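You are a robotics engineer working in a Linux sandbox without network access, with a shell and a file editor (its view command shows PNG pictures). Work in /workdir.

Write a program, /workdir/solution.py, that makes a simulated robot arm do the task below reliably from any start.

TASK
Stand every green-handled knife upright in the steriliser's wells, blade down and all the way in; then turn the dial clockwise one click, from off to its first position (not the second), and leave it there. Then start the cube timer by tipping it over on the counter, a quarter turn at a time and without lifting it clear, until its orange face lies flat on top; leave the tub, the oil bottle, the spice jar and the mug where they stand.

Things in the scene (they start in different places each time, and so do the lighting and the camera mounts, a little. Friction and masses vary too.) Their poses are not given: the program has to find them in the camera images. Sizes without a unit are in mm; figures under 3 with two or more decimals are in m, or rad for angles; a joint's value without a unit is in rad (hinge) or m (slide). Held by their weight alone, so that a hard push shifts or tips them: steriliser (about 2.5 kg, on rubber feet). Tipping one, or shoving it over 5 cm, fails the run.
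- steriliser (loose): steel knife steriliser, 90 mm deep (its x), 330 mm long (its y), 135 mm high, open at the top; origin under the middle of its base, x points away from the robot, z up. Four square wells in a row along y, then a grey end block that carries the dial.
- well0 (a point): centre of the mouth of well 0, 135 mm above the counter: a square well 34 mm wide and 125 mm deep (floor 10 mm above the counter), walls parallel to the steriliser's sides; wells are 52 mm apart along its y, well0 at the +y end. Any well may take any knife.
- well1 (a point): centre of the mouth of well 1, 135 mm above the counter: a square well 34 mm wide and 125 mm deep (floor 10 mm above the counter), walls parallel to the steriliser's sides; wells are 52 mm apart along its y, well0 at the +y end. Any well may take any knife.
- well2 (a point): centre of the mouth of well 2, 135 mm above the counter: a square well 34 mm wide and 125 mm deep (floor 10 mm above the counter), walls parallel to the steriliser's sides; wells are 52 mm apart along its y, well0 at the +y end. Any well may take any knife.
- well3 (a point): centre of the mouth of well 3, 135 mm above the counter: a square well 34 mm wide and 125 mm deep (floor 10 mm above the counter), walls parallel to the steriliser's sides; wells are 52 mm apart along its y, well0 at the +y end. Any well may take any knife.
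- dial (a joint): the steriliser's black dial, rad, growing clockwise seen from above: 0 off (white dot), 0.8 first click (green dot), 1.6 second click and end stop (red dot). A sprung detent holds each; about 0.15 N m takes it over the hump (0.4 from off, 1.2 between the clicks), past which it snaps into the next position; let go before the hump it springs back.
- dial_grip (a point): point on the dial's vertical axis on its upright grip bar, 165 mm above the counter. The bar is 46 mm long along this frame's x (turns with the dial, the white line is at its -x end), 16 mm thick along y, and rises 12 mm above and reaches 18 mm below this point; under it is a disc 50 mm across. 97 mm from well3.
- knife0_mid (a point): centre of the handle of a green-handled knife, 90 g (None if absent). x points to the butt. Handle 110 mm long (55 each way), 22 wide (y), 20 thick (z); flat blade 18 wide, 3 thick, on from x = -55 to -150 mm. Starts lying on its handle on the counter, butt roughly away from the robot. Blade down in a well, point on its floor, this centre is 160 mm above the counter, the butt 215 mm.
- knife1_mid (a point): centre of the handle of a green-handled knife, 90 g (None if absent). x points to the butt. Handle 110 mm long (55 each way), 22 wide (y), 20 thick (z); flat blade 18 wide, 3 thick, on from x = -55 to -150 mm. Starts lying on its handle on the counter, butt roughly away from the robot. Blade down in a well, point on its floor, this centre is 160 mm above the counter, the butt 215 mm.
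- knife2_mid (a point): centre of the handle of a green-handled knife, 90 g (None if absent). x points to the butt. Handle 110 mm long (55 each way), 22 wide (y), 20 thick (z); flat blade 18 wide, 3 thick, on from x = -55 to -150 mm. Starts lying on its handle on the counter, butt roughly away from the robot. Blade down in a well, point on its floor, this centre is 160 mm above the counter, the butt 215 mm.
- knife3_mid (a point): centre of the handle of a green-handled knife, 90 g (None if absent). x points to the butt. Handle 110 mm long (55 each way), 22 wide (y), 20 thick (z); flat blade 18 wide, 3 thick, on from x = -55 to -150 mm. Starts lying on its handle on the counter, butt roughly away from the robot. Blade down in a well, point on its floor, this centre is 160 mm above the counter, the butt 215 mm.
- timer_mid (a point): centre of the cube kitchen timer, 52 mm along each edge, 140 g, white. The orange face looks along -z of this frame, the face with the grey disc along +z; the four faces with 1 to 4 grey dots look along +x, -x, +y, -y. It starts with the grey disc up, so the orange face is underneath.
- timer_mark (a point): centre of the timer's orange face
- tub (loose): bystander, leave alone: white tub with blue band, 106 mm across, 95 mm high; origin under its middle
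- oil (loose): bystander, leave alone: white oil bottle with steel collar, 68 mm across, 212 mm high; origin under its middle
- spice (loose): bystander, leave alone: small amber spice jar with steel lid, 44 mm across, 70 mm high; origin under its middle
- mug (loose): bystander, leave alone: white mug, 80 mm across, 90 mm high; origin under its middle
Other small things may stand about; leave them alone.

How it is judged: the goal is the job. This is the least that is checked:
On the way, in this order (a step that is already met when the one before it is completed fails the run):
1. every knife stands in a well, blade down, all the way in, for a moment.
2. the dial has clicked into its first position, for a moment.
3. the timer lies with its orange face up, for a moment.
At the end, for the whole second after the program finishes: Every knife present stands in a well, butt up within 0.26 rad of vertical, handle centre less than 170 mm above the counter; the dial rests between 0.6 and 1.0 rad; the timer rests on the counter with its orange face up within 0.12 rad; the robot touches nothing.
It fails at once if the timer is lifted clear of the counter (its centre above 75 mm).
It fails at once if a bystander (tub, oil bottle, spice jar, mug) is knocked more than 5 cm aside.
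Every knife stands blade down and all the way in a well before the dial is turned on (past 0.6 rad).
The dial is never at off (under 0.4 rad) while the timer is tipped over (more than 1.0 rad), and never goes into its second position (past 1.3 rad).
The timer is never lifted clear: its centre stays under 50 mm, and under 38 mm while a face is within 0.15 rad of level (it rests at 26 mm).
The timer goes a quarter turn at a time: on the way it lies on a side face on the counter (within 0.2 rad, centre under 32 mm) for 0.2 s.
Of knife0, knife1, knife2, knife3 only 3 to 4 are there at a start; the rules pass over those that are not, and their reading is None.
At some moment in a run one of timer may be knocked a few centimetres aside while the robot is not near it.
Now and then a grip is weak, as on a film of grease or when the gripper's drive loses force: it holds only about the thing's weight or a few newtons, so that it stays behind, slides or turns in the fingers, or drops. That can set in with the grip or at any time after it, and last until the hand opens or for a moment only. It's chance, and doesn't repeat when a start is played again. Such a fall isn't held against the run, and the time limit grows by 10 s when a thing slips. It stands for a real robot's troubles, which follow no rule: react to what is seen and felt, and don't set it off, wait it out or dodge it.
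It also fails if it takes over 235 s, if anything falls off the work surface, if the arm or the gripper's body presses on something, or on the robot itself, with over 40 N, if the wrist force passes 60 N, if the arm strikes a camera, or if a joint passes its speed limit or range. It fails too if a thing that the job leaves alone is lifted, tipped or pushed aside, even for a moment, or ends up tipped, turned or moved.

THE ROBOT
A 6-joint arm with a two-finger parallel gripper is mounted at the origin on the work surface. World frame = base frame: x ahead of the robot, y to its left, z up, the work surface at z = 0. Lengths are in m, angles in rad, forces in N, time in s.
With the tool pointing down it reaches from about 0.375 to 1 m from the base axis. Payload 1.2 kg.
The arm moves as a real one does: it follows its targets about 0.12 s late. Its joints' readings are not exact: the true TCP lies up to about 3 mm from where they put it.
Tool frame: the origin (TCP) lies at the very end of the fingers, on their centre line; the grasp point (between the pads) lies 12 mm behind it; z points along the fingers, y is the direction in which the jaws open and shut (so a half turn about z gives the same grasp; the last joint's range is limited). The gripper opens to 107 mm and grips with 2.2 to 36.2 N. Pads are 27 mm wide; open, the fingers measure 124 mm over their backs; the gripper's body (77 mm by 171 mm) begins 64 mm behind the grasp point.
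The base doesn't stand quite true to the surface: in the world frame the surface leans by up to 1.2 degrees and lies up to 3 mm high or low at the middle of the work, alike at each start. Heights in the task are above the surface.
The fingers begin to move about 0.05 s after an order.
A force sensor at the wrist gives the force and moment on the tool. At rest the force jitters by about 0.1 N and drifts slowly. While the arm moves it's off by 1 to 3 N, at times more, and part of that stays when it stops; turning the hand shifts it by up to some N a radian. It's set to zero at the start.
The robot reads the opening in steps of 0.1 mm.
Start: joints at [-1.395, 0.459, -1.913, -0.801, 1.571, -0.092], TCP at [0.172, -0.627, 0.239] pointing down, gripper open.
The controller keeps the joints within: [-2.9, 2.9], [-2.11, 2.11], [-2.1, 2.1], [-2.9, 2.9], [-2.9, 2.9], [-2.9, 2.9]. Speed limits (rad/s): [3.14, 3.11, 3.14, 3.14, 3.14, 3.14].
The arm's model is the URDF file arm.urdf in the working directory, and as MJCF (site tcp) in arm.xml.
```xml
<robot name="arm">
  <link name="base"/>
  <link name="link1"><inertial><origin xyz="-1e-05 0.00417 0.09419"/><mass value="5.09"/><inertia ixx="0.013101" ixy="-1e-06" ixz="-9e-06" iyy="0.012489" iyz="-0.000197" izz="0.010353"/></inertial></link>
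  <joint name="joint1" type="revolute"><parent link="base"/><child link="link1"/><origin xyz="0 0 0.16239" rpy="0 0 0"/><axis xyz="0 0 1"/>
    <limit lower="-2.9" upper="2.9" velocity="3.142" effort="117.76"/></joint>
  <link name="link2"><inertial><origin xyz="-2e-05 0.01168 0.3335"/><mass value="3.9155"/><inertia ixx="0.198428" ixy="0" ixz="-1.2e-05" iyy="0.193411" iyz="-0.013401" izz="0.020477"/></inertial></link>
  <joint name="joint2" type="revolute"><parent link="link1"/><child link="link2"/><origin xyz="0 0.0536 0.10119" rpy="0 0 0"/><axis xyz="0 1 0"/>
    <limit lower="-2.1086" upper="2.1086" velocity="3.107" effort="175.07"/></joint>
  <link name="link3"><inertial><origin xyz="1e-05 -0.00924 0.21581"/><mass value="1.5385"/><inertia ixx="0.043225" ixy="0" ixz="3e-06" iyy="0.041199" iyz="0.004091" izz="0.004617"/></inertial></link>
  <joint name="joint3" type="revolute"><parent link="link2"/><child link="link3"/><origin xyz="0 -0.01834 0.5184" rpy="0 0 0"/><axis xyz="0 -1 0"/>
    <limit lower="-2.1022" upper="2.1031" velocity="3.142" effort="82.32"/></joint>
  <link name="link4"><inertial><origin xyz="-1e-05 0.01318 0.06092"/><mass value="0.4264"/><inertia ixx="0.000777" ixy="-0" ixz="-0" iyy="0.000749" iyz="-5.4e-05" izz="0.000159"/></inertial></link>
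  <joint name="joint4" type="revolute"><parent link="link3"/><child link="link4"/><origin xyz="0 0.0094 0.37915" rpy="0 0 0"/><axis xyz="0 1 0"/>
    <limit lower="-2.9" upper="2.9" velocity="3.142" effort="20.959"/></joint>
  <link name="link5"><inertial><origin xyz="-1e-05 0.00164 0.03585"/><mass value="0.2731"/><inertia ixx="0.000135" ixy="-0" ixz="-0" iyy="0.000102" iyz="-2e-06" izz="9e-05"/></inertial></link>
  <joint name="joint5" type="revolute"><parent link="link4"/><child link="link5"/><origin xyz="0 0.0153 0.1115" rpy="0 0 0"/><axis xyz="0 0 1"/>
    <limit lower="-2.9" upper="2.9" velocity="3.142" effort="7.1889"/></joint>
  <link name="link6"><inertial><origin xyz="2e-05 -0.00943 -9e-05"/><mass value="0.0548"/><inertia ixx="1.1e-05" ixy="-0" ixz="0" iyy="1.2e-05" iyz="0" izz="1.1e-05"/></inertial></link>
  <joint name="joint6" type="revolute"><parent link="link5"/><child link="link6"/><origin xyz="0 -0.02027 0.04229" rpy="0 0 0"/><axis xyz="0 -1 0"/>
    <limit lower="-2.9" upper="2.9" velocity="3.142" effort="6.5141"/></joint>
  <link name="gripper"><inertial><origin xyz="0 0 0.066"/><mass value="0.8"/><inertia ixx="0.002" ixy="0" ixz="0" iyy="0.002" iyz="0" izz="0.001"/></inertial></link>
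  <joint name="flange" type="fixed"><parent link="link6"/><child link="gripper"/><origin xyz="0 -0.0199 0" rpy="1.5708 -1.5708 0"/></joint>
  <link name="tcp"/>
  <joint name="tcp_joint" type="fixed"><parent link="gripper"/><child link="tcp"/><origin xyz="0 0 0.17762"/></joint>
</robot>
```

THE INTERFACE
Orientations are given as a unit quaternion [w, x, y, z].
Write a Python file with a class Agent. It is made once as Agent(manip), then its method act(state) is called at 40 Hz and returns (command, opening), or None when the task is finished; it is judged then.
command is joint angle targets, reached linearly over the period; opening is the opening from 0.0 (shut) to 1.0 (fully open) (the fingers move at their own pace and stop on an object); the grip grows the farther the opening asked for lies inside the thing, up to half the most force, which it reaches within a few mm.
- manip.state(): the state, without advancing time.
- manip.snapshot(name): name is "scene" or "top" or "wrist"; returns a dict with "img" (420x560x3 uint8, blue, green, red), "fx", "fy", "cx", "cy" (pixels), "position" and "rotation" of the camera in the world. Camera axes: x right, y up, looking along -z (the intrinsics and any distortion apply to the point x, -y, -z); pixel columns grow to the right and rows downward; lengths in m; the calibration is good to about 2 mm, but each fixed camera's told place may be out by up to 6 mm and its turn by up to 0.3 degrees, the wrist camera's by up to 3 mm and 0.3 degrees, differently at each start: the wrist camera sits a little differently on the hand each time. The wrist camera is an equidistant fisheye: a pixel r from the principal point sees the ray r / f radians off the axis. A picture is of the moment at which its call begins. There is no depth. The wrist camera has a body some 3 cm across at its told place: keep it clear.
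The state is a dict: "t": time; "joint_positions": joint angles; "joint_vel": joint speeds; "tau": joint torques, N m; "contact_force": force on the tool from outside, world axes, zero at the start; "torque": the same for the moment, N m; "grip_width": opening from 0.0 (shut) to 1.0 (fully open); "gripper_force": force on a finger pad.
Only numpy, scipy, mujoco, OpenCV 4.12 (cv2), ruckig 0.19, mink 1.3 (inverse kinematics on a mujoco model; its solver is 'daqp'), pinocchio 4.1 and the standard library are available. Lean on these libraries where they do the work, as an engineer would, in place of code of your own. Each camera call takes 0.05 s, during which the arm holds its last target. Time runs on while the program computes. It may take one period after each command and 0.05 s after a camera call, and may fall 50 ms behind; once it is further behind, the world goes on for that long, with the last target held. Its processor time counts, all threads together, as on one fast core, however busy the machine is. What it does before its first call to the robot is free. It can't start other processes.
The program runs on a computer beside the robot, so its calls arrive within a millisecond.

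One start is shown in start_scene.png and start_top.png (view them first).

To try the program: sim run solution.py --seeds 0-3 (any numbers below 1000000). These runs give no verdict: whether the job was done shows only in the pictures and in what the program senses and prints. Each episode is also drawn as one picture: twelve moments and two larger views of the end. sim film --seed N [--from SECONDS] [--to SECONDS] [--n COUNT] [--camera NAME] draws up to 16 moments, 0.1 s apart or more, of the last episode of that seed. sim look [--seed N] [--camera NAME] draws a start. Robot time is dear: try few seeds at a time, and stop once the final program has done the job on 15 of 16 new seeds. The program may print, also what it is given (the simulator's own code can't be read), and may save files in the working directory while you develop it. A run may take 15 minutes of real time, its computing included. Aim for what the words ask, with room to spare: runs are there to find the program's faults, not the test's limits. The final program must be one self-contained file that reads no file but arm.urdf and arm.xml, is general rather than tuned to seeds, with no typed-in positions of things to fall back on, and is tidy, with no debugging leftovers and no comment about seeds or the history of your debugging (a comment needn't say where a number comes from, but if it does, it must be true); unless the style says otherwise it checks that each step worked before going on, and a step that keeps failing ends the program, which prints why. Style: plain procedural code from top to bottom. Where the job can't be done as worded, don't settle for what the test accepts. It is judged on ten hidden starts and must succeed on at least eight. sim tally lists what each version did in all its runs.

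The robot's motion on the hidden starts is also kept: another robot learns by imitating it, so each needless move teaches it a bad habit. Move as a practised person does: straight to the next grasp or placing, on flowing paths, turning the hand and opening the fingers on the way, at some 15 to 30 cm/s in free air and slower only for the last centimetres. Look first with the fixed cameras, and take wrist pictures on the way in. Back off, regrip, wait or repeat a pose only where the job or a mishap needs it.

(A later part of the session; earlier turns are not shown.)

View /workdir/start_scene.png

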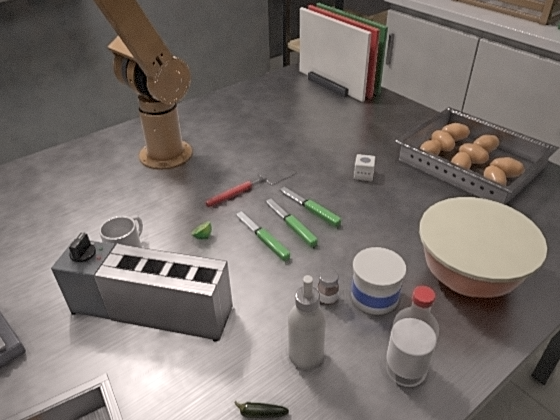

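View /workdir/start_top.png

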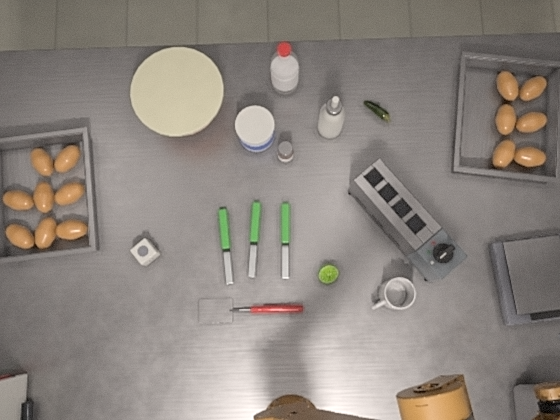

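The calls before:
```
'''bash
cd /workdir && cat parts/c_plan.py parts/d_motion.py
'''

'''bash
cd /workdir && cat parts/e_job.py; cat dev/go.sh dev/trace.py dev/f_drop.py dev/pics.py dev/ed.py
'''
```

```text
# ---------------------------------------------------------------- keeping clear

# Spheres (x, y, z, radius): the gripper's body, the lug on its back and the camera in the
# tool's frame; joint 4's motor and the wrist's barrel in link 4's frame.
HAND_SPHERES = np.array(
    [*product((-0.025, 0.025), np.linspace(-0.0855, 0.0855, 7), np.linspace(-0.178, -0.076, 5), [0]),
     (-0.04, 0, -0.09, 0.018), (0.083, 0.012, -0.157, 0.024)])
WRIST_SPHERES = np.array([(0, y, 0, 0.034) for y in (-0.075, -0.045, -0.015, 0.015)]
                         + [(0, 0.015, z, 0.026) for z in (0.04, 0.08, 0.12)])
SPHERE_RADII = np.r_[HAND_SPHERES[:, 3], WRIST_SPHERES[:, 3]]
AMPLE_ROOM, LEAST_ROOM = 0.022, 0.009


def obstacle(mask, height):
    """An upright prism: its height and a plan of the distance to it."""
    return height, CELL * cv2.distanceTransform(np.uint8(~mask), cv2.DIST_L2, 5)


def note_filled(wells):
    """Record which wells hold a knife, and renew the tall obstacles."""
    known.filled = wells
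    known.obstacles = known.fixtures + [
        obstacle(plan_mask(transform(known.steriliser, rectangle(-0.028, 0.028, -0.026, 0.026) + WELL_Y[well] * Y)),
                 SEATED_Z + BUTT_X) for well in wells]


def note_fixtures(steriliser, oil):
    """Record where the steriliser and the oil bottle stand."""
    known.steriliser, known.oil = steriliser, oil
    known.fixtures = [obstacle(plan_mask(transform(steriliser, STERILISER_BOX)), MOUTH_Z),
                      obstacle(plan_disc(transform(steriliser, DIAL_Y * Y), 0.025), DIAL_TOP),
                      *(obstacle(plan_disc(oil, radius + CELL), top) for radius, _, top in OIL_PARTS)]
    note_filled(set())


def find_clutter(top, knives, timer):
    """Whatever else shows from above: bold edges count as things that stand up, faint lines as flat ones."""
    light = rectify(top, top.light, 0.02)
    bold = cv2.morphologyEx(cv2.GaussianBlur(light, (0, 0), 1), cv2.MORPH_GRADIENT, np.ones((3, 3))) > 0.12
    faint = cv2.medianBlur(light, 5) - light > 0.03
    elsewhere = ~plan_disc(timer[:3, 3], 0.075)
    for knife in knives:
        elsewhere &= ~plan_mask(transform(knife, rectangle(POINT_X - 0.03, BUTT_X + 0.03, -0.04, 0.04)))
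    clutter = []
    for mask, height in ((bold & elsewhere, 0.07), (faint & elsewhere, 0.01)):
        _, labels = cv2.connectedComponents(cv2.dilate(np.uint8(mask), np.ones((3, 3))))
        clutter.append(obstacle(mask & (np.bincount(labels.ravel(), mask.ravel())[labels] > 14), height))
    return clutter


def distances(points, obstacles):
    """From each point to the nearest obstacle; negative inside one."""
    nearest = np.inf
    for height, away in obstacles:
        beside, above = sample(away, plan_pixels(points)), points[:, 2] - height
        nearest = np.minimum(nearest, np.where(beside > 0, np.hypot(beside, np.maximum(above, 0)), above))
    return nearest


def room(tools, obstacles):
    """The least gap round hand and wrist over some tool poses, at most AMPLE_ROOM; -1 if out of reach."""
    gap = AMPLE_ROOM
    for tool in tools:
        joints = solve_joints(tool, margin=0.06)
        if joints is None:
            return -1
        tool_pose(joints)
        link = BASE @ pose(DATA.body("link4").xpos, DATA.body("link4").xmat.reshape(3, 3))
        centres = np.r_[transform(tool, HAND_SPHERES[:, :3]), transform(link, WRIST_SPHERES[:, :3])]
        gap = min(gap, np.min(np.minimum(distances(centres, obstacles), centres[:, 2]) - SPHERE_RADII))
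    return gap


def tightness(gap):
    """The cost of a gap: nothing when it is ample, and steep below a centimetre."""
    return max(AMPLE_ROOM - gap, 0) + 10 * max(0.01 - gap, 0)


def cheapest(options, room_of):
    """Of (penalty, option) pairs, the (cost, option) that best trades penalty against lack of room."""
    best = (np.inf, None)
    for penalty, option in sorted(options, key=lambda pair: pair[0]):
        if penalty >= best[0]:
            break
        cost = penalty + tightness(room_of(option))
        if cost < best[0]:
            best = (cost, option)
    return best


# ---------------------------------------------------------------- choosing grasps

HOVER = MOUTH_Z + 0.028 - POINT_X - SEATED_Z  # lifts a seated knife's point clear of the mouth


def knife_hold(along, lean, skew=0):
    """The tool's pose in the frame of a lying knife, fingertips just off the counter."""
    height = 0.003 + PAD_DEPTH * np.cos(lean) + PAD_HALF * abs(np.sin(lean))
    return level_pose(along * X, skew) @ grasp_frame((height - HANDLE_THICK / 2) * Z, lean)


# (penalty, (hold, twist)); the twist turns the knife in its well to swing the hand aside.
KNIFE_OPTIONS = [(0.1 * (along - 0.01) + 0.005 * abs(lean + 0.15) + 0.04 * abs(twist), (knife_hold(along, lean), twist))
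                 for along, lean, twist in product((0.01, 0.022, 0.035), np.arange(-0.5, 0.25, 0.07), (0, -0.12, 0.12))]


# (penalty, (along, lean, skew)) for moving a knife out of a tight spot; the closing pads undo the skew.
SHIFT_OPTIONS = [(-0.1 * along + 0.003 * abs(lean - 0.25) + 0.02 * abs(skew), (along, lean, skew))
                 for along, lean, skew in product((-0.02, -0.04, -0.09, -0.13), (-0.25, 0, 0.25, 0.5, 0.7), (0, -0.3, 0.3))]


def seated_pose(well, twist):
    return known.steriliser @ level_pose((0, WELL_Y[well], SEATED_Z), twist) @ turn(-np.pi / 2 * Y)


def plan_knife(knife, well):
    """(cost, (hold, twist)) of the grasp that suits both the picking up and the putting in."""
    def room_of(option):
        hold, twist = option
        picking = knife @ hold
        return room([picking, seated_pose(well, twist) @ hold, pose(0.04 * Z) @ picking], known.obstacles)

    return cheapest(KNIFE_OPTIONS, room_of)


def tall_clutter():
    """Upright clutter taken to be as tall as the tub, for grasps in places that were not meant for them."""
    return [(0.095, known.clutter[0][1])]


def plan_shift(knife):
    """(along, lean, skew) of a grasp with room to take a knife that lies in a tight spot, or None."""
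    options = [(penalty, grasp) for penalty, grasp in SHIFT_OPTIONS
               if room([knife @ knife_hold(*grasp)], known.obstacles) > LEAST_ROOM]
    return cheapest(options, lambda grasp: room([knife @ knife_hold(*grasp)], known.obstacles + tall_clutter()))[1]


def assign_wells(knives):
    """Pair the knives with the free wells that suit their grasps, the knife nearest the steriliser first."""
    knives = sorted(knives, key=lambda knife: np.linalg.norm(knife[:3, 3] - known.steriliser[:3, 3]))
    wells = [well for well in range(len(WELL_Y)) if well not in known.filled]
    costs = [[plan_knife(knife, well)[0] + 0.0002 * abs(rank - well) for well in wells]
             for rank, knife in enumerate(knives)]
    return [(knives[row], wells[column]) for row, column in zip(*linear_sum_assignment(costs))]


def tipping_pose(cube, spin, lean, angle):
    """The tool on a cube tipped by `angle` over its +x edge; a spin of pi puts the camera in front."""
    hold = grasp_frame((-CUBE_HALF - 0.004, 0, CUBE_HALF + 0.004), lean) @ turn(spin * Z)
    return cube @ pose(CUBE_HALF * X) @ turn(angle * Y) @ hold


def tipped(cube):
    return cube @ pose(2 * CUBE_HALF * X)


def plan_tip(cube, spin):
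    """(cost, (lean, angle)): guide the cube as far towards its next face as reach and room allow."""
    def room_of(option):
        lean, angle = option
        tools = [tipping_pose(cube, spin, lean, part * angle) for part in (0, 1, 0.5)]
        gap = room(tools, known.clutter)
        return gap if gap == -1 or np.ptp([solve_joints(tool)[5] for tool in tools]) < 2 else -1

    return cheapest([(0.02 * (np.pi / 2 - angle) + 0.002 * abs(lean - angle / 2), (lean, angle))
                     for lean, angle in product(np.radians(range(-5, 60, 10)), np.radians((88, 78, 68, 58)))], room_of)


def tipping_cost(cube, spin):
    """For both quarter turns, and for clutter near the track of cube and fingers."""
    track = transform(cube, list(product(np.linspace(0.04, 5 * CUBE_HALF, 6), (-0.04, 0, 0.04), [0])))
    crowding = tightness(distances(track, known.clutter).min())
    return crowding + plan_tip(cube, spin)[0] + plan_tip(tipped(cube), spin)[0]


def plan_tipping(timer):
    """The cube's pose with x along the best way to tip it twice, and the hand's spin for that."""
    ways = [timer @ turn(quarter * np.pi / 2 * Z) for quarter in range(4)]
    return min(product(ways, (0, np.pi)), key=lambda choice: tipping_cost(*choice))


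# ---------------------------------------------------------------- moving and sensing

PERIOD = 0.025
TRAVEL, APPROACH, CLOSE_IN, GENTLE = 0.28, 0.15, 0.09, 0.06  # m/s
TURN_SPEED, JOINT_SPEED = 1.5, 1.9  # rad/s
# Targets pass through this window, which rounds the corners between moves and eases starts and stops.
SMOOTHING = np.hanning(18)[1:-1] / np.hanning(18).sum()


def connect(manip, state):
    robot.manip, robot.state, robot.opening = manip, state, FULL_OPENING
    robot.targets = deque([np.array(state["joint_positions"])] * len(SMOOTHING), len(SMOOTHING))
    robot.start_axes = tool_now()[:3, :3]
    robot.bias_matrix, robot.bias_vector = np.eye(3), np.zeros(3)


def look(camera):
    tool = tool_pose(robot.manip.state()["joint_positions"])
    view = make_view(robot.manip.snapshot(camera), camera)
    view.tool = tool
    shift = known.camera_shifts[camera]
    view.position += view.axes @ shift if camera == "wrist" else shift
    return view


def tool_now():
    return tool_pose(robot.state["joint_positions"])


def tool_target():
    return tool_pose(robot.targets[-1])


def jaw_gap():
    return robot.state["grip_width"] * FULL_OPENING


def force():
    """The wrist force less the sensor's offset, which turns with the hand."""
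    bias = np.linalg.solve(robot.bias_matrix, robot.bias_vector)
    return robot.state["contact_force"] - (tool_now()[:3, :3] - robot.start_axes) @ bias


def step(joints):
    """Send one period's command; readings taken with an empty hand refine the sensor's offset."""
    robot.targets.append(joints)
    robot.state = yield SMOOTHING @ np.array(robot.targets), robot.opening / FULL_OPENING
    if robot.state["gripper_force"] < 0.1:
        turned = tool_now()[:3, :3] - robot.start_axes
        robot.bias_matrix += turned.T @ turned
        robot.bias_vector += turned.T @ robot.state["contact_force"]


def wait(seconds):
    for _ in range(round(seconds / PERIOD)):
        yield from step(robot.targets[-1])


def arrive():
    yield from wait(len(SMOOTHING) * PERIOD)


def joint_path(goal, speed):
    """Targets on a straight line in joint space from the last target, paced by the hand's speed."""
    line = np.linspace(robot.targets[-1], goal, 30)
    strides = np.linalg.norm(np.diff([tool_pose(joints)[:3, 3] for joints in line], axis=0), axis=1)
    times = np.r_[0, np.cumsum(np.maximum(strides / speed, np.abs(line[1] - line[0]).max() / JOINT_SPEED))]
    parts = np.interp(np.linspace(0, times[-1], int(times[-1] / PERIOD) + 2)[1:], times, np.linspace(0, 1, len(line)))
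    return line[0] + np.outer(parts, goal - line[0])


def path_to(tool, speed):
    """Joint targets along a straight line, or through joint space where the line would leave the arm's reach."""
    goal, start = solve_joints(tool), tool_target()
    if goal is None:
        raise Failure(f"the hand cannot reach {tool[:3, 3].round(3)}")
    shift = tool[:3, 3] - start[:3, 3]
    swing = Rotation.from_matrix(tool[:3, :3] @ start[:3, :3].T).as_rotvec()
    seconds = max(np.linalg.norm(shift) / speed, np.linalg.norm(swing) / TURN_SPEED)
    path = [robot.targets[-1]]
    for part in np.linspace(0, 1, int(seconds / PERIOD) + 2)[1:]:
        joints = solve_joints(pose(start[:3, 3] + part * shift, turn(part * swing)[:3, :3] @ start[:3, :3]))
        periods = np.inf if joints is None else np.abs(joints - path[-1]).max() / (JOINT_SPEED * PERIOD)
        if periods > 4:
            return joint_path(goal, speed)
        path.extend(np.linspace(path[-1], joints, max(round(periods), 1) + 1)[1:])
    return path[1:]


def follow(path):
    for joints in path:
        yield from step(joints)


def move(tool, speed=TRAVEL):
    """Returns while the arm is still on its way, so that the next move flows on from this one."""
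    yield from follow(path_to(tool, speed))


def feel_along(*legs):
    """Go through (tool, speed) legs and come to rest; stops short and returns False on meeting something."""
    for tool, speed in legs:
        path = list(path_to(tool, speed))
        if tool is legs[-1][0]:
            path += path[-1:] * len(SMOOTHING)
        for joints in path:
            yield from step(joints)
            if np.linalg.norm(force()) > 9:
                robot.targets.extend([np.array(robot.state["joint_positions"])] * len(SMOOTHING))
                return False
    return True


def comply(tools, axes, wanted):
    """Follow tool poses, giving way by a few mm along `axes` so that the wrist feels `wanted`."""
    give = np.zeros(3)
    for tool in tools:
        give = np.clip(give + 0.001 * PERIOD * axes * np.clip(force() - wanted, -10, 10), -0.005, 0.005)
        joints = solve_joints(pose(give) @ tool, margin=0.005)
        if joints is None:
            raise Failure("the hand ran out of reach while turning something")
        robot.targets.extend([joints] * len(SMOOTHING))
        yield from step(joints)


def eased(total, seconds):
    """From 0 to `total` with a soft start and stop, one value per period."""
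    return total * (1 - np.cos(np.linspace(0, np.pi, round(seconds / PERIOD)))) / 2


def grip(opening):
    """Close towards `opening` until the fingers stop."""
    robot.opening = opening
    gaps = []
    while len(gaps) < 6 or (np.ptp(gaps[-3:]) > 0.0003 and len(gaps) < 40):
        yield from wait(PERIOD)
        gaps.append(jaw_gap())


def holding():
    """Whether something keeps the fingers from closing as far as they were told."""
    return jaw_gap() > robot.opening + 0.002


def release(opening):
    robot.opening = opening
    yield from wait(0.1)
```

```text
# ---------------------------------------------------------------- the survey

def survey():
    """Find everything with the fixed cameras; returns the knives."""
    known.camera_shifts = {camera: np.zeros(3) for camera in ("top", "scene", "wrist")}
    known.camera_shifts["wrist"] = wrist_camera_shift(look("wrist"))
    top, scene = look("top"), look("scene")
    steriliser = find_steriliser(top)
    known.camera_shifts["scene"] = camera_shift(scene, steriliser)
    scene.position += known.camera_shifts["scene"]
    knives = find_knives(top)
    if not 3 <= len(knives) <= len(WELL_Y):
        raise Failure(f"{len(knives)} knives are seen where there should be 3 or 4")
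    known.timer = search_timer(top, scene, steriliser)
    note_fixtures(steriliser, find_oil(top, scene, steriliser))
    known.clutter = find_clutter(top, knives, known.timer)
    return knives


def pass_over_steriliser(first_knife):
    """Fold the wrist under on the way to the first knife, and see the wells from close by.

    Returns how far the fixed cameras were out.
    """
    viewpoint = known.steriliser @ grasp_frame(0.27 * Z, 0.35)
    yield from follow(joint_path(solve_joints(within_reach(viewpoint)), 1.1 * TRAVEL))
    yield from move(within_reach(pose(0.08 * unit(first_knife[:3, 3] + 0.2 * Z - viewpoint[:3, 3])) @ viewpoint), 0.2)
    found = refine_steriliser(look("wrist"), known.steriliser)
    if found is None:
        yield from arrive()
        found = refine_steriliser(look("wrist"), known.steriliser)
    if found is None:
        raise Failure("the wrist camera cannot make out the wells")
    shift = found[:3, 3] - known.steriliser[:3, 3]
    known.camera_shifts["top"] += shift
    known.camera_shifts["scene"] += shift
    note_fixtures(found, known.oil + shift)
    return shift * (1, 1, 0)


# ---------------------------------------------------------------- the knives

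KNIFE_OPENING = 0.044


def pick_knife(knife, hold):
    """Come down on a knife, correcting by a wrist picture on the way, and close the hand on it."""
    robot.opening = KNIFE_OPENING
    yield from move(within_reach(knife @ pose(0.11 * Z) @ hold))
    yield from move(within_reach(knife @ pose(0.06 * Z) @ hold), APPROACH)
    knife = refine_knife(look("wrist"), knife)
    if not (yield from feel_along((knife @ pose(0.025 * Z) @ hold, APPROACH), (knife @ hold, CLOSE_IN))):
        raise Mishap("the fingers met something on the way down to the knife")
    yield from grip(0.01 if hold[0, 3] > BOLSTER_X else 0)
    if not holding() or jaw_gap() > HANDLE_WIDTH + 0.005:
        raise Mishap("the hand did not close on the knife")


def lay_knife(home, hold):
    yield from move(within_reach(pose(min(tool_target()[2, 3], 0.2) * Z) @ home @ hold), 0.2)
    yield from feel_along((within_reach(pose(0.003 * Z) @ home @ hold), CLOSE_IN))
    yield from release(KNIFE_OPENING)


def drag_knife(knife, home):
    """Slide a knife towards the open counter with the edge of the shut fingertips on its handle."""
    spot = level_pose(transform(knife, (-0.015, 0, HANDLE_THICK / 2 + 0.002)), heading(known.steriliser[:, 0]))
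    tools = [spot @ turn((np.pi - lean) * Y) @ pose(-PAD_HALF * X) for lean in (0.6, 0.8, 0.3)]
    tool = max(tools, key=lambda option: room([option], known.obstacles))
    if room([tool], known.obstacles) < LEAST_ROOM:
        raise Failure("a knife has fallen where the hand has no room to get at it")
    robot.opening = 0
    yield from move(within_reach(pose(0.14 * Z) @ tool))
    yield from feel_along((pose(0.025 * Z) @ tool, APPROACH), (tool, GENTLE / 2))
    way = unit((home - knife)[:3, 3] * (1, 1, 0))
    yield from comply([pose(part * way) @ tool for part in np.r_[np.zeros(20), eased(0.07, 1.5)]], Z, 4 * Z)


def shift_knife(knife, home):
    """Take a knife out of a tight spot by whatever part can be reached, and lay it in the open."""
    grasp = plan_shift(knife)
    if grasp is None:
        yield from drag_knife(knife, home)
        raise Mishap("the knife had to be dragged out of a tight spot")
    along, lean, skew = grasp
    yield from pick_knife(knife, knife_hold(along, lean, skew))
    yield from carry(path_to(within_reach(pose(0.07 * Z - 0.02 * known.steriliser[:3, 0]) @ tool_target()), APPROACH))
    yield from lay_knife(home, knife_hold(along, lean))


def handle_ends(wrist, hold):
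    """The rows of the wrist picture at which the held handle begins and ends."""
    rows = project(wrist, wrist.position + nearest_outline(wrist, wrist.tool @ np.linalg.inv(hold)))[:, 1]
    return np.array([rows.min(), rows.max()])


def measure_hold(hold, scene, wrist):
    """How the knife sits between the pads, from a scene and a wrist picture together."""
    pads = transform(scene.tool, -PAD_DEPTH * Z)
    pieces = [lines for lines in green_outlines(scene, beside_filled_wells(scene))
              if np.linalg.norm(np.cross(lines, pads - scene.position), axis=1).min() < 0.03]
    sightings = [(wrist, nearest_outline(wrist, wrist.tool @ np.linalg.inv(hold)))]
    if pieces:
        sightings.append((scene, np.concatenate(pieces)))
    in_hand = [(SimpleNamespace(position=transform(np.linalg.inv(view.tool), view.position)), lines @ view.tool[:3, :3])
               for view, lines in sightings]
    guesses = [pose(-PAD_DEPTH * Z) @ turn(angle * Y) @ pose(PAD_DEPTH * Z) @ np.linalg.inv(hold) for angle in (0, -0.9)]
    knife, _ = min((fit_handle(in_hand, guess, (0, 2, 4)) for guess in guesses), key=lambda fit: fit[1])
    # The scene camera best tells where the point is, the wrist camera where the handle is.
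    aligned = np.linalg.inv(scene.tool @ knife) @ align_with_edges(scene, scene.tool @ knife)
    point = transform(aligned, POINT_X * X)
    knife, _ = fit_handle(in_hand[:1], knife @ turn(np.arctan2(point[2], -point[0]) * Y), (0, 2))
    along, _, across = transform(np.linalg.inv(knife), -PAD_DEPTH * Z)
    if abs(along) > BUTT_X + 0.02 or abs(across) > 0.03:
        raise Mishap("the handle is not seen between the pads")
    return np.linalg.inv(knife)


def goes_in(error):
    """Whether a knife that is off its aim by this pose still enters the well with room to spare."""
    point, shoulder = transform(error, [POINT_X * X, SHOULDER_X * X]) - [POINT_X * X, SHOULDER_X * X]
    return np.linalg.norm(point[1:]) < 0.008 and np.linalg.norm(shoulder[1:]) < 0.004 and abs(shoulder[0]) < 0.005


def check_held():
    if not holding():
        raise Mishap("the knife slipped out of the hand")


def carry(path):
    for joints in path:
        yield from step(joints)
        check_held()


def before_well(seated, hold):
    """The tool with the knife upright, its point above the steriliser's top, short of the well."""
    return within_reach(seated @ pose((HOVER, 0, 0.085)) @ hold)


def bring_knife(seated, hold, lift):
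    """Carry the knife over its well, turning it upright; returns whether it kept its seat in the hand."""
    at_grasp = handle_ends(look("wrist"), hold)
    yield from carry(path_to(within_reach(pose(lift * Z) @ tool_target()), TRAVEL))
    path = path_to(before_well(seated, hold), TRAVEL)
    yield from carry(path[:len(path) // 2])
    if np.abs(handle_ends(look("wrist"), hold) - at_grasp).max() > 18:
        # A blade that has swung round would lead the way into the steriliser: stop further back.
        further_back = pose(-0.06 * known.steriliser[:3, 0]) @ before_well(seated, hold) @ turn(0.6 * Y)
        yield from carry(path_to(within_reach(further_back), TRAVEL))
        return False
    yield from carry(path[len(path) // 2:])
    yield from carry(path_to(pose(HOVER * Z) @ seated @ hold, 0.2))
    wrist = look("wrist")
    if np.abs(handle_ends(wrist, hold) - at_grasp).max() < 1.5:
        return True
    return goes_in(hold @ np.linalg.inv(measure_hold(hold, look("scene"), wrist)))


def aim_again(seated, hold):
    """Bring a knife that moved in the hand upright over its well; returns the new hold."""
    above = pose(HOVER * Z) @ seated
    for _ in range(6):
        yield from arrive()
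        check_held()
        hold = measure_hold(hold, look("scene"), look("wrist"))
        aimed = goes_in(np.linalg.inv(above) @ tool_now() @ np.linalg.inv(hold))
        if room([above @ hold, seated @ hold], known.obstacles) < 0.003:
            break
        yield from carry(path_to(above @ hold, APPROACH))
        if aimed:
            return hold
    raise Mishap("the knife does not stay upright in the hand")


def insert_knife(well, seated, hold, steady):
    """Lower the knife to the floor of the well, see that it is all the way in, and let go."""
    for sway in (0, 0, 0.06, -0.06):  # later tries feel for the mouth on either side of the aim
        if not steady:
            print("the knife moved in the hand or met the rim; aiming again")
            hold = turn(sway * Y) @ (yield from aim_again(seated @ turn(sway * Y), hold))
        down = pose(0.002 * Z) @ seated @ hold
        down[2, 3] = max(down[2, 3], MOUTH_Z + PAD_HALF + 0.006)
        went_down = yield from feel_along(
            (pose((HOVER - 0.04) * Z) @ down, APPROACH if steady else GENTLE),
            (pose(0.038 * Z) @ down, APPROACH), (down, GENTLE))
        if tool_now()[2, 3] < down[2, 3] + 0.025:
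            too_high = handle_top(look("wrist"), well) - SEATED_Z - BUTT_X
            if too_high < 0.015:
                yield from release(HANDLE_WIDTH + 0.01)
                away = pose(0.03 * Z - 0.07 * known.steriliser[:3, 0]) @ down @ turn(0.25 * Y)
                yield from move(within_reach(away), 0.2)
                if too_high < -0.02:
                    raise Mishap("the knife is not seen in its well")
                return
        if went_down:
            # The fingers slid down a handle that stayed behind: take a fresh grip.
            yield from release(HANDLE_WIDTH + 0.01)
            yield from wait(0.1)
            yield from grip(0.01)
        yield from carry(path_to(pose(HOVER * Z) @ seated @ hold, APPROACH))
        steady = False
    raise Mishap("the knife keeps catching on the well's rim")


def vacant_home(well, others):
    """Of the places where the knives lay at the start, the free one that suits this well best."""
    free = [home for home in known.homes if all(np.linalg.norm((home - other)[:3, 3]) > 0.045 for other in others)]
    return min(free or known.homes, key=lambda home: plan_knife(home, well)[0])


def stow_knife(knife, well, others):
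    cost, (hold, twist) = plan_knife(knife, well)
    strayed = all(np.linalg.norm(transform(knife - home, POINT_X * X)) > 0.05 for home in known.homes)
    if cost > tightness(LEAST_ROOM) or (strayed and room([knife @ hold], tall_clutter()) < LEAST_ROOM):
        home = vacant_home(well, others)
        yield from shift_knife(knife, home)
        knife, (hold, twist), strayed = home, plan_knife(home, well)[1], False
    seated = seated_pose(well, twist)
    yield from pick_knife(knife, hold)
    try:
        steady = yield from bring_knife(seated, hold, 0.17 if strayed else 0.04)
        yield from insert_knife(well, seated, hold, steady)
    except Mishap:
        if holding():
            yield from lay_knife(vacant_home(well, others), hold)
        raise
    note_filled(known.filled | {well})


def recover():
    """After a mishap: find the knives that are not in a well, moving the arm aside if it hides one."""
    yield from release(KNIFE_OPENING)
    tool = tool_target()
    raised = level_pose((*tool[:2, 3], max(0.15, tool[2, 3] + 0.06)), heading(tool[:, 1]) - np.pi / 2)
    aside = level_pose(known.timer[:3, 3] + 0.25 * Z, 0)
    for viewpoint in (raised, aside):
        yield from move(within_reach(viewpoint @ grasp_frame((0, 0, 0), 0.1)))
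        yield from arrive()
        wrist, top, scene = look("wrist"), look("top"), look("scene")
        note_filled(wells_with_handles(scene))
        knives, missing = find_stray_knives([wrist, top, scene]), len(known.homes) - len(known.filled)
        if len(knives) == missing:
            return knives
    if not knives:
        raise Failure("a knife that fell cannot be found")
    return knives[:missing]


def stow_knives(knives):
    jobs = assign_wells(knives)
    shift = yield from pass_over_steriliser(jobs[0][0])
    jobs = [(pose(shift) @ knife, well) for knife, well in jobs]
    known.homes = [knife for knife, _ in jobs]
    for _ in range(10):
        try:
            for index, (knife, well) in enumerate(jobs):
                yield from stow_knife(knife, well, [other for other, _ in jobs[index + 1:]])
            if len(wells_with_handles(look("scene"))) < len(known.homes):
                raise Mishap("not every knife shows in a well")
            return
        except Mishap as mishap:
            print(f"{mishap}; looking again")
        knives = yield from recover()
        jobs = assign_wells(knives) if knives else []
    raise Failure("a knife could not be stood in a well in several tries")


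# ---------------------------------------------------------------- the dial

def dial_pose(angle, height):
    return known.steriliser @ level_pose((0, DIAL_Y, height), -angle) @ grasp_frame((0, 0, 0), 0)


def turn_dial():
    angle, above = 0, 0.255
    for _ in range(3):
        robot.opening = 0.04
        yield from move(dial_pose(angle, above))
        if (yield from feel_along((dial_pose(angle, DIAL_GRIP_Z + 0.03), APPROACH), (dial_pose(angle, DIAL_GRIP_Z), CLOSE_IN))):
            robot.opening = DIAL_BAR - 0.003
            angles = angle + np.r_[np.zeros(10), eased(DIAL_CLICK - angle, 1.1), np.full(4, DIAL_CLICK - angle)]
            yield from comply([dial_pose(part, DIAL_GRIP_Z) for part in angles], X + Y, np.zeros(3))
            yield from release(0.04)
        yield from move(pose((above - tool_target()[2, 3]) * Z) @ tool_target(), 0.2)
        angle = read_dial(look("wrist"), known.steriliser)
        if abs(angle - DIAL_CLICK) < 0.3:
            return
        print(f"the dial reads {angle:.2f} rad; turning it again")
        angle = DIAL_CLICK * round(angle / DIAL_CLICK)
    raise Failure("the dial does not stay at its first click")


# ---------------------------------------------------------------- the timer

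TIMER_OPENING = 2 * CUBE_HALF + 0.026


def locate_timer(*cameras):
    """Update the timer, which may have been knocked aside, from the first of the cameras to see its disc."""
    for camera in cameras:
        timer = find_timer(look(camera), plan_disc(known.timer[:3, 3], 0.12))
        if timer is not None:
            known.timer = timer
            return True
    return False


def above_timer(cube, spin, height, lean):
    return within_reach(pose(height * Z) @ tipping_pose(cube, spin, lean, 0))


def approach_timer(cube, spin):
    """Go to the timer as it lies disc up; returns the cube's pose and the hand's spin as finally chosen."""
    robot.opening = TIMER_OPENING
    yield from move(above_timer(cube, spin, 0.13, 0.1))
    for _ in range(5):
        yield from move(above_timer(cube, spin, 0.07, plan_tip(cube, spin)[1][0] / 2), APPROACH)
        if not locate_timer("wrist"):
            yield from move(above_timer(cube, spin, 0.15, 0))
            yield from arrive()
            locate_timer("wrist", "scene", "top")
            cube, spin = plan_tipping(known.timer)
            continue
        change = np.linalg.inv(cube) @ known.timer
        seen = cube @ level_pose(change[:3, 3], wrap(4 * heading(change[:, 0])) / 4)
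        if tipping_cost(seen, spin) > tipping_cost(cube, spin) + 0.015:
            cube, spin = plan_tipping(seen)
        elif np.linalg.norm(change[:3, 3]) > 0.015:
            cube = seen
        else:
            return seen, spin
    raise Failure("the timer is never where it was last seen")


def tip_over(cube, spin):
    """Pinch the cube and roll it over its front edge, which stays pressed lightly on the counter."""
    cost, (lean, angle) = plan_tip(cube, spin)
    if cost >= 1:
        raise Failure("the timer lies where the hand cannot tip it")
    if not (yield from feel_along((tipping_pose(cube, spin, lean, 0), CLOSE_IN))):
        return
    yield from grip(2 * CUBE_HALF - 0.008)
    if holding():
        # The path sinks a little below the ideal arc, as the cube settles in the pads.
        tools = [pose(-0.003 * np.sin(part) ** 2 * Z) @ tipping_pose(cube, spin, lean, part)
                 for part in np.r_[eased(angle, 0.5 + 1.2 * angle), np.full(3, angle)]]
        yield from comply(tools, Z, 3 * Z)
    yield from release(TIMER_OPENING)


def start_timer(cube, spin):
    for _ in range(4):
        cube, spin = yield from approach_timer(cube, spin)
        yield from tip_over(cube, spin)
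        cube = tipped(cube)
        yield from move(tipping_pose(cube, spin, plan_tip(cube, spin)[1][0], 0))
        wrist = look("wrist")
        timer = find_timer(wrist, plan_disc(cube[:3, 3], 0.1))
        if timer is None:
            break
        print("the timer fell back; tipping it again")
        yield from move(above_timer(cube, spin, 0.08, 0))
        known.timer = timer
        cube, spin = plan_tipping(timer)
    else:
        raise Failure("the timer does not tip onto its side")
    cube = refine_timer(wrist, cube, 5)
    for _ in range(4):
        yield from tip_over(cube, spin)
        yield from move(above_timer(tipped(cube), spin, 0.1, -0.3), 0.2)
        yield from arrive()
        wrist = look("wrist")
        if shows_orange(wrist, tipped(cube)):
            return
        cube = refine_timer(wrist, cube @ pose(CUBE_HALF * X), 16)
        if shows_orange(wrist, cube):
            return
        print("the orange face is not up yet; tipping the timer again")
    raise Failure("the timer does not tip onto its last face")


# ---------------------------------------------------------------- the job

def do_job():
    try:
        knives = survey()
        yield from stow_knives(knives)
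        yield from turn_dial()
        locate_timer("top", "scene")
        yield from start_timer(*plan_tipping(known.timer))
        print(f"done: {len(knives)} knives in the wells, dial at its first click, timer orange face up")
    except Failure as failure:
        print(f"stopped: {failure}")
        yield from arrive()


class Agent:
    def __init__(self, manip):
        self.manip, self.job = manip, None

    def act(self, state):
        try:
            if self.job is None:
                connect(self.manip, state)
                self.job = do_job()
                return next(self.job)
            return self.job.send(state)
        except StopIteration:
            return None
#!/bin/bash
# usage: go.sh seeds [fault file]
cd /workdir; python dev/lint.py || exit; cat parts/*.py > solution.py; cat solution.py dev/trace.py $2 > dev/traced.py
sim run dev/traced.py --seeds $1 | tee data/last.txt | grep -v -e KEY -e printed:
awk '/^seed [0-9]+:/{s=$2} /^ *KEY/{print s,$2}' data/last.txt | tr -d : | while read s k; do mv data/run_$k.pkl data/r$s.pkl; done


# ---- development tracing (appended to a copy only)
import pickle as _pk, time as _tm, inspect as _in, traceback as _tb
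np.set_printoptions(precision=4,suppress=True,linewidth=200)
_LOG=[];_PICS=[];_EV=[]
def _fmt(v):
    if isinstance(v,np.ndarray) and v.shape==(4,4): return str(np.r_[v[:3,3],heading(v[:,0]),np.arcsin(np.clip(v[2,0],-1,1))])
    if isinstance(v,(tuple,list)): return '('+', '.join(_fmt(x) for x in v)+')'
    if isinstance(v,float): return '%.4f'%v
    return str(v)[:80]
def _wrap(n):
    f=globals()[n]
    def note(r,dt=0): _EV.append((robot.state['t'],n,_fmt(r),round(dt*1e3),len(_PICS)-1))
    if _in.isgeneratorfunction(f):
        def g(*a,**k):
            r=yield from f(*a,**k);note(r);return r
    else:
        def g(*a,**k):
            t=_tm.process_time();r=f(*a,**k);note(r,_tm.process_time()-t);return r
    globals()[n]=g
for _n in 'survey assign_wells refine_steriliser refine_knife grip handle_ends goes_in measure_hold feel_along handle_top read_dial find_timer refine_timer plan_tipping shows_orange find_stray_knives tip_over find_oil plan_shift stow_knife comply wrist_camera_shift wells_with_handles'.split():
    if _n in globals(): _wrap(_n)
class _M:
    def __init__(s,m): s.m=m
    def state(s): return s.m.state()
    def snapshot(s,n):
        c=s.m.snapshot(n);_PICS.append(dict(c,name=n,st=robot.state));return c
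_A=Agent
class Agent(_A):
    def __init__(s,m): _A.__init__(s,_M(m))
    def act(s,st):
        try: r=_A.act(s,st)
        except Exception: print(_tb.format_exc());r=None
        if r is not None and '_fault' in globals(): r=_fault(st,r)
        _LOG.append(dict(st,cmd=r,f=force()))
        if st['t']>130: r=None;print('dev cut')
        if r is None:
            for n in('top','scene'): robot.manip.snapshot(n)
            key=int(_PICS[1]['position'][0]*1e9)%1000000
            _pk.dump((_LOG,_PICS[:80],_EV,{k:v for k,v in vars(known).items()}),open(f'/workdir/data/run_{key}.pkl','wb'));print('KEY',key)
        return r
_gi=goes_in
def goes_in(e):
    p,s=transform(e,[POINT_X*X,SHOULDER_X*X])-[POINT_X*X,SHOULDER_X*X];_EV.append((robot.state['t'],'err','%.1f/%.1f/%.1f'%(p[2]*1e3,s[2]*1e3,s[0]*1e3),0,0));return _gi(e)
_F=SimpleNamespace(n=0,until=-1,armed=False)
_ZS=[.09,None,.2,None,.29,None]
def _fault(st,r):
    z=tool_now()[2,3];held=st['gripper_force']>5 and .018<jaw_gap()<.026
    if held and z<.03 and not _F.armed:_F.armed=True;_F.z=_ZS[_F.n] if _F.n<len(_ZS) else None;_F.n+=1
    if _F.armed and not held and robot.opening>.03:_F.armed=False
    if _F.armed and _F.z and z>_F.z:_F.z=None;_F.until=st['t']+.3;print('INJECT drop',round(st['t'],1),tool_now()[:3,3])
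    return (r[0],.3) if st['t']<_F.until else r
_pt=plan_tip
def plan_tip(c,s):
    k,(l,a)=_pt(c,s);return k,(l,np.radians(52))
exec(open('dev/lib.py').read())
o=[]
for a in sys.argv[1:]:
    s,ids=a.split(':');L,P,E,K=pickle.load(open(f'data/r{s}.pkl','rb'))
    for i in map(int,ids.split(',')):
        c=P[i];v=make_view(c,c['name']);im=c['img'].copy()
        cv2.drawContours(im,cv2.findContours(green_mask(v),0,1)[0],-1,(255,0,255),1)
        cv2.putText(im,f"{s}:{i} t={c['st']['t']:.1f}",(5,412),0,.6,(0,255,255),2);o.append(im)
mont(o,3)
def sub(f,a,b):
    p='/workdir/parts/'+{'a':'a_head','b':'b_vision','c':'c_plan','d':'d_motion','e':'e_job'}[f]+'.py'
    s=open(p).read();assert s.count(a)==1,(s.count(a),a);open(p,'w').write(s.replace(a,b))
def span(f,a,z,b):
    p='/workdir/parts/'+{'a':'a_head','b':'b_vision','c':'c_plan','d':'d_motion','e':'e_job'}[f]+'.py'
    s=open(p).read();i=s.index(a);j=s.index(z,i+1);open(p,'w').write(s[:i]+b+s[j:])
```

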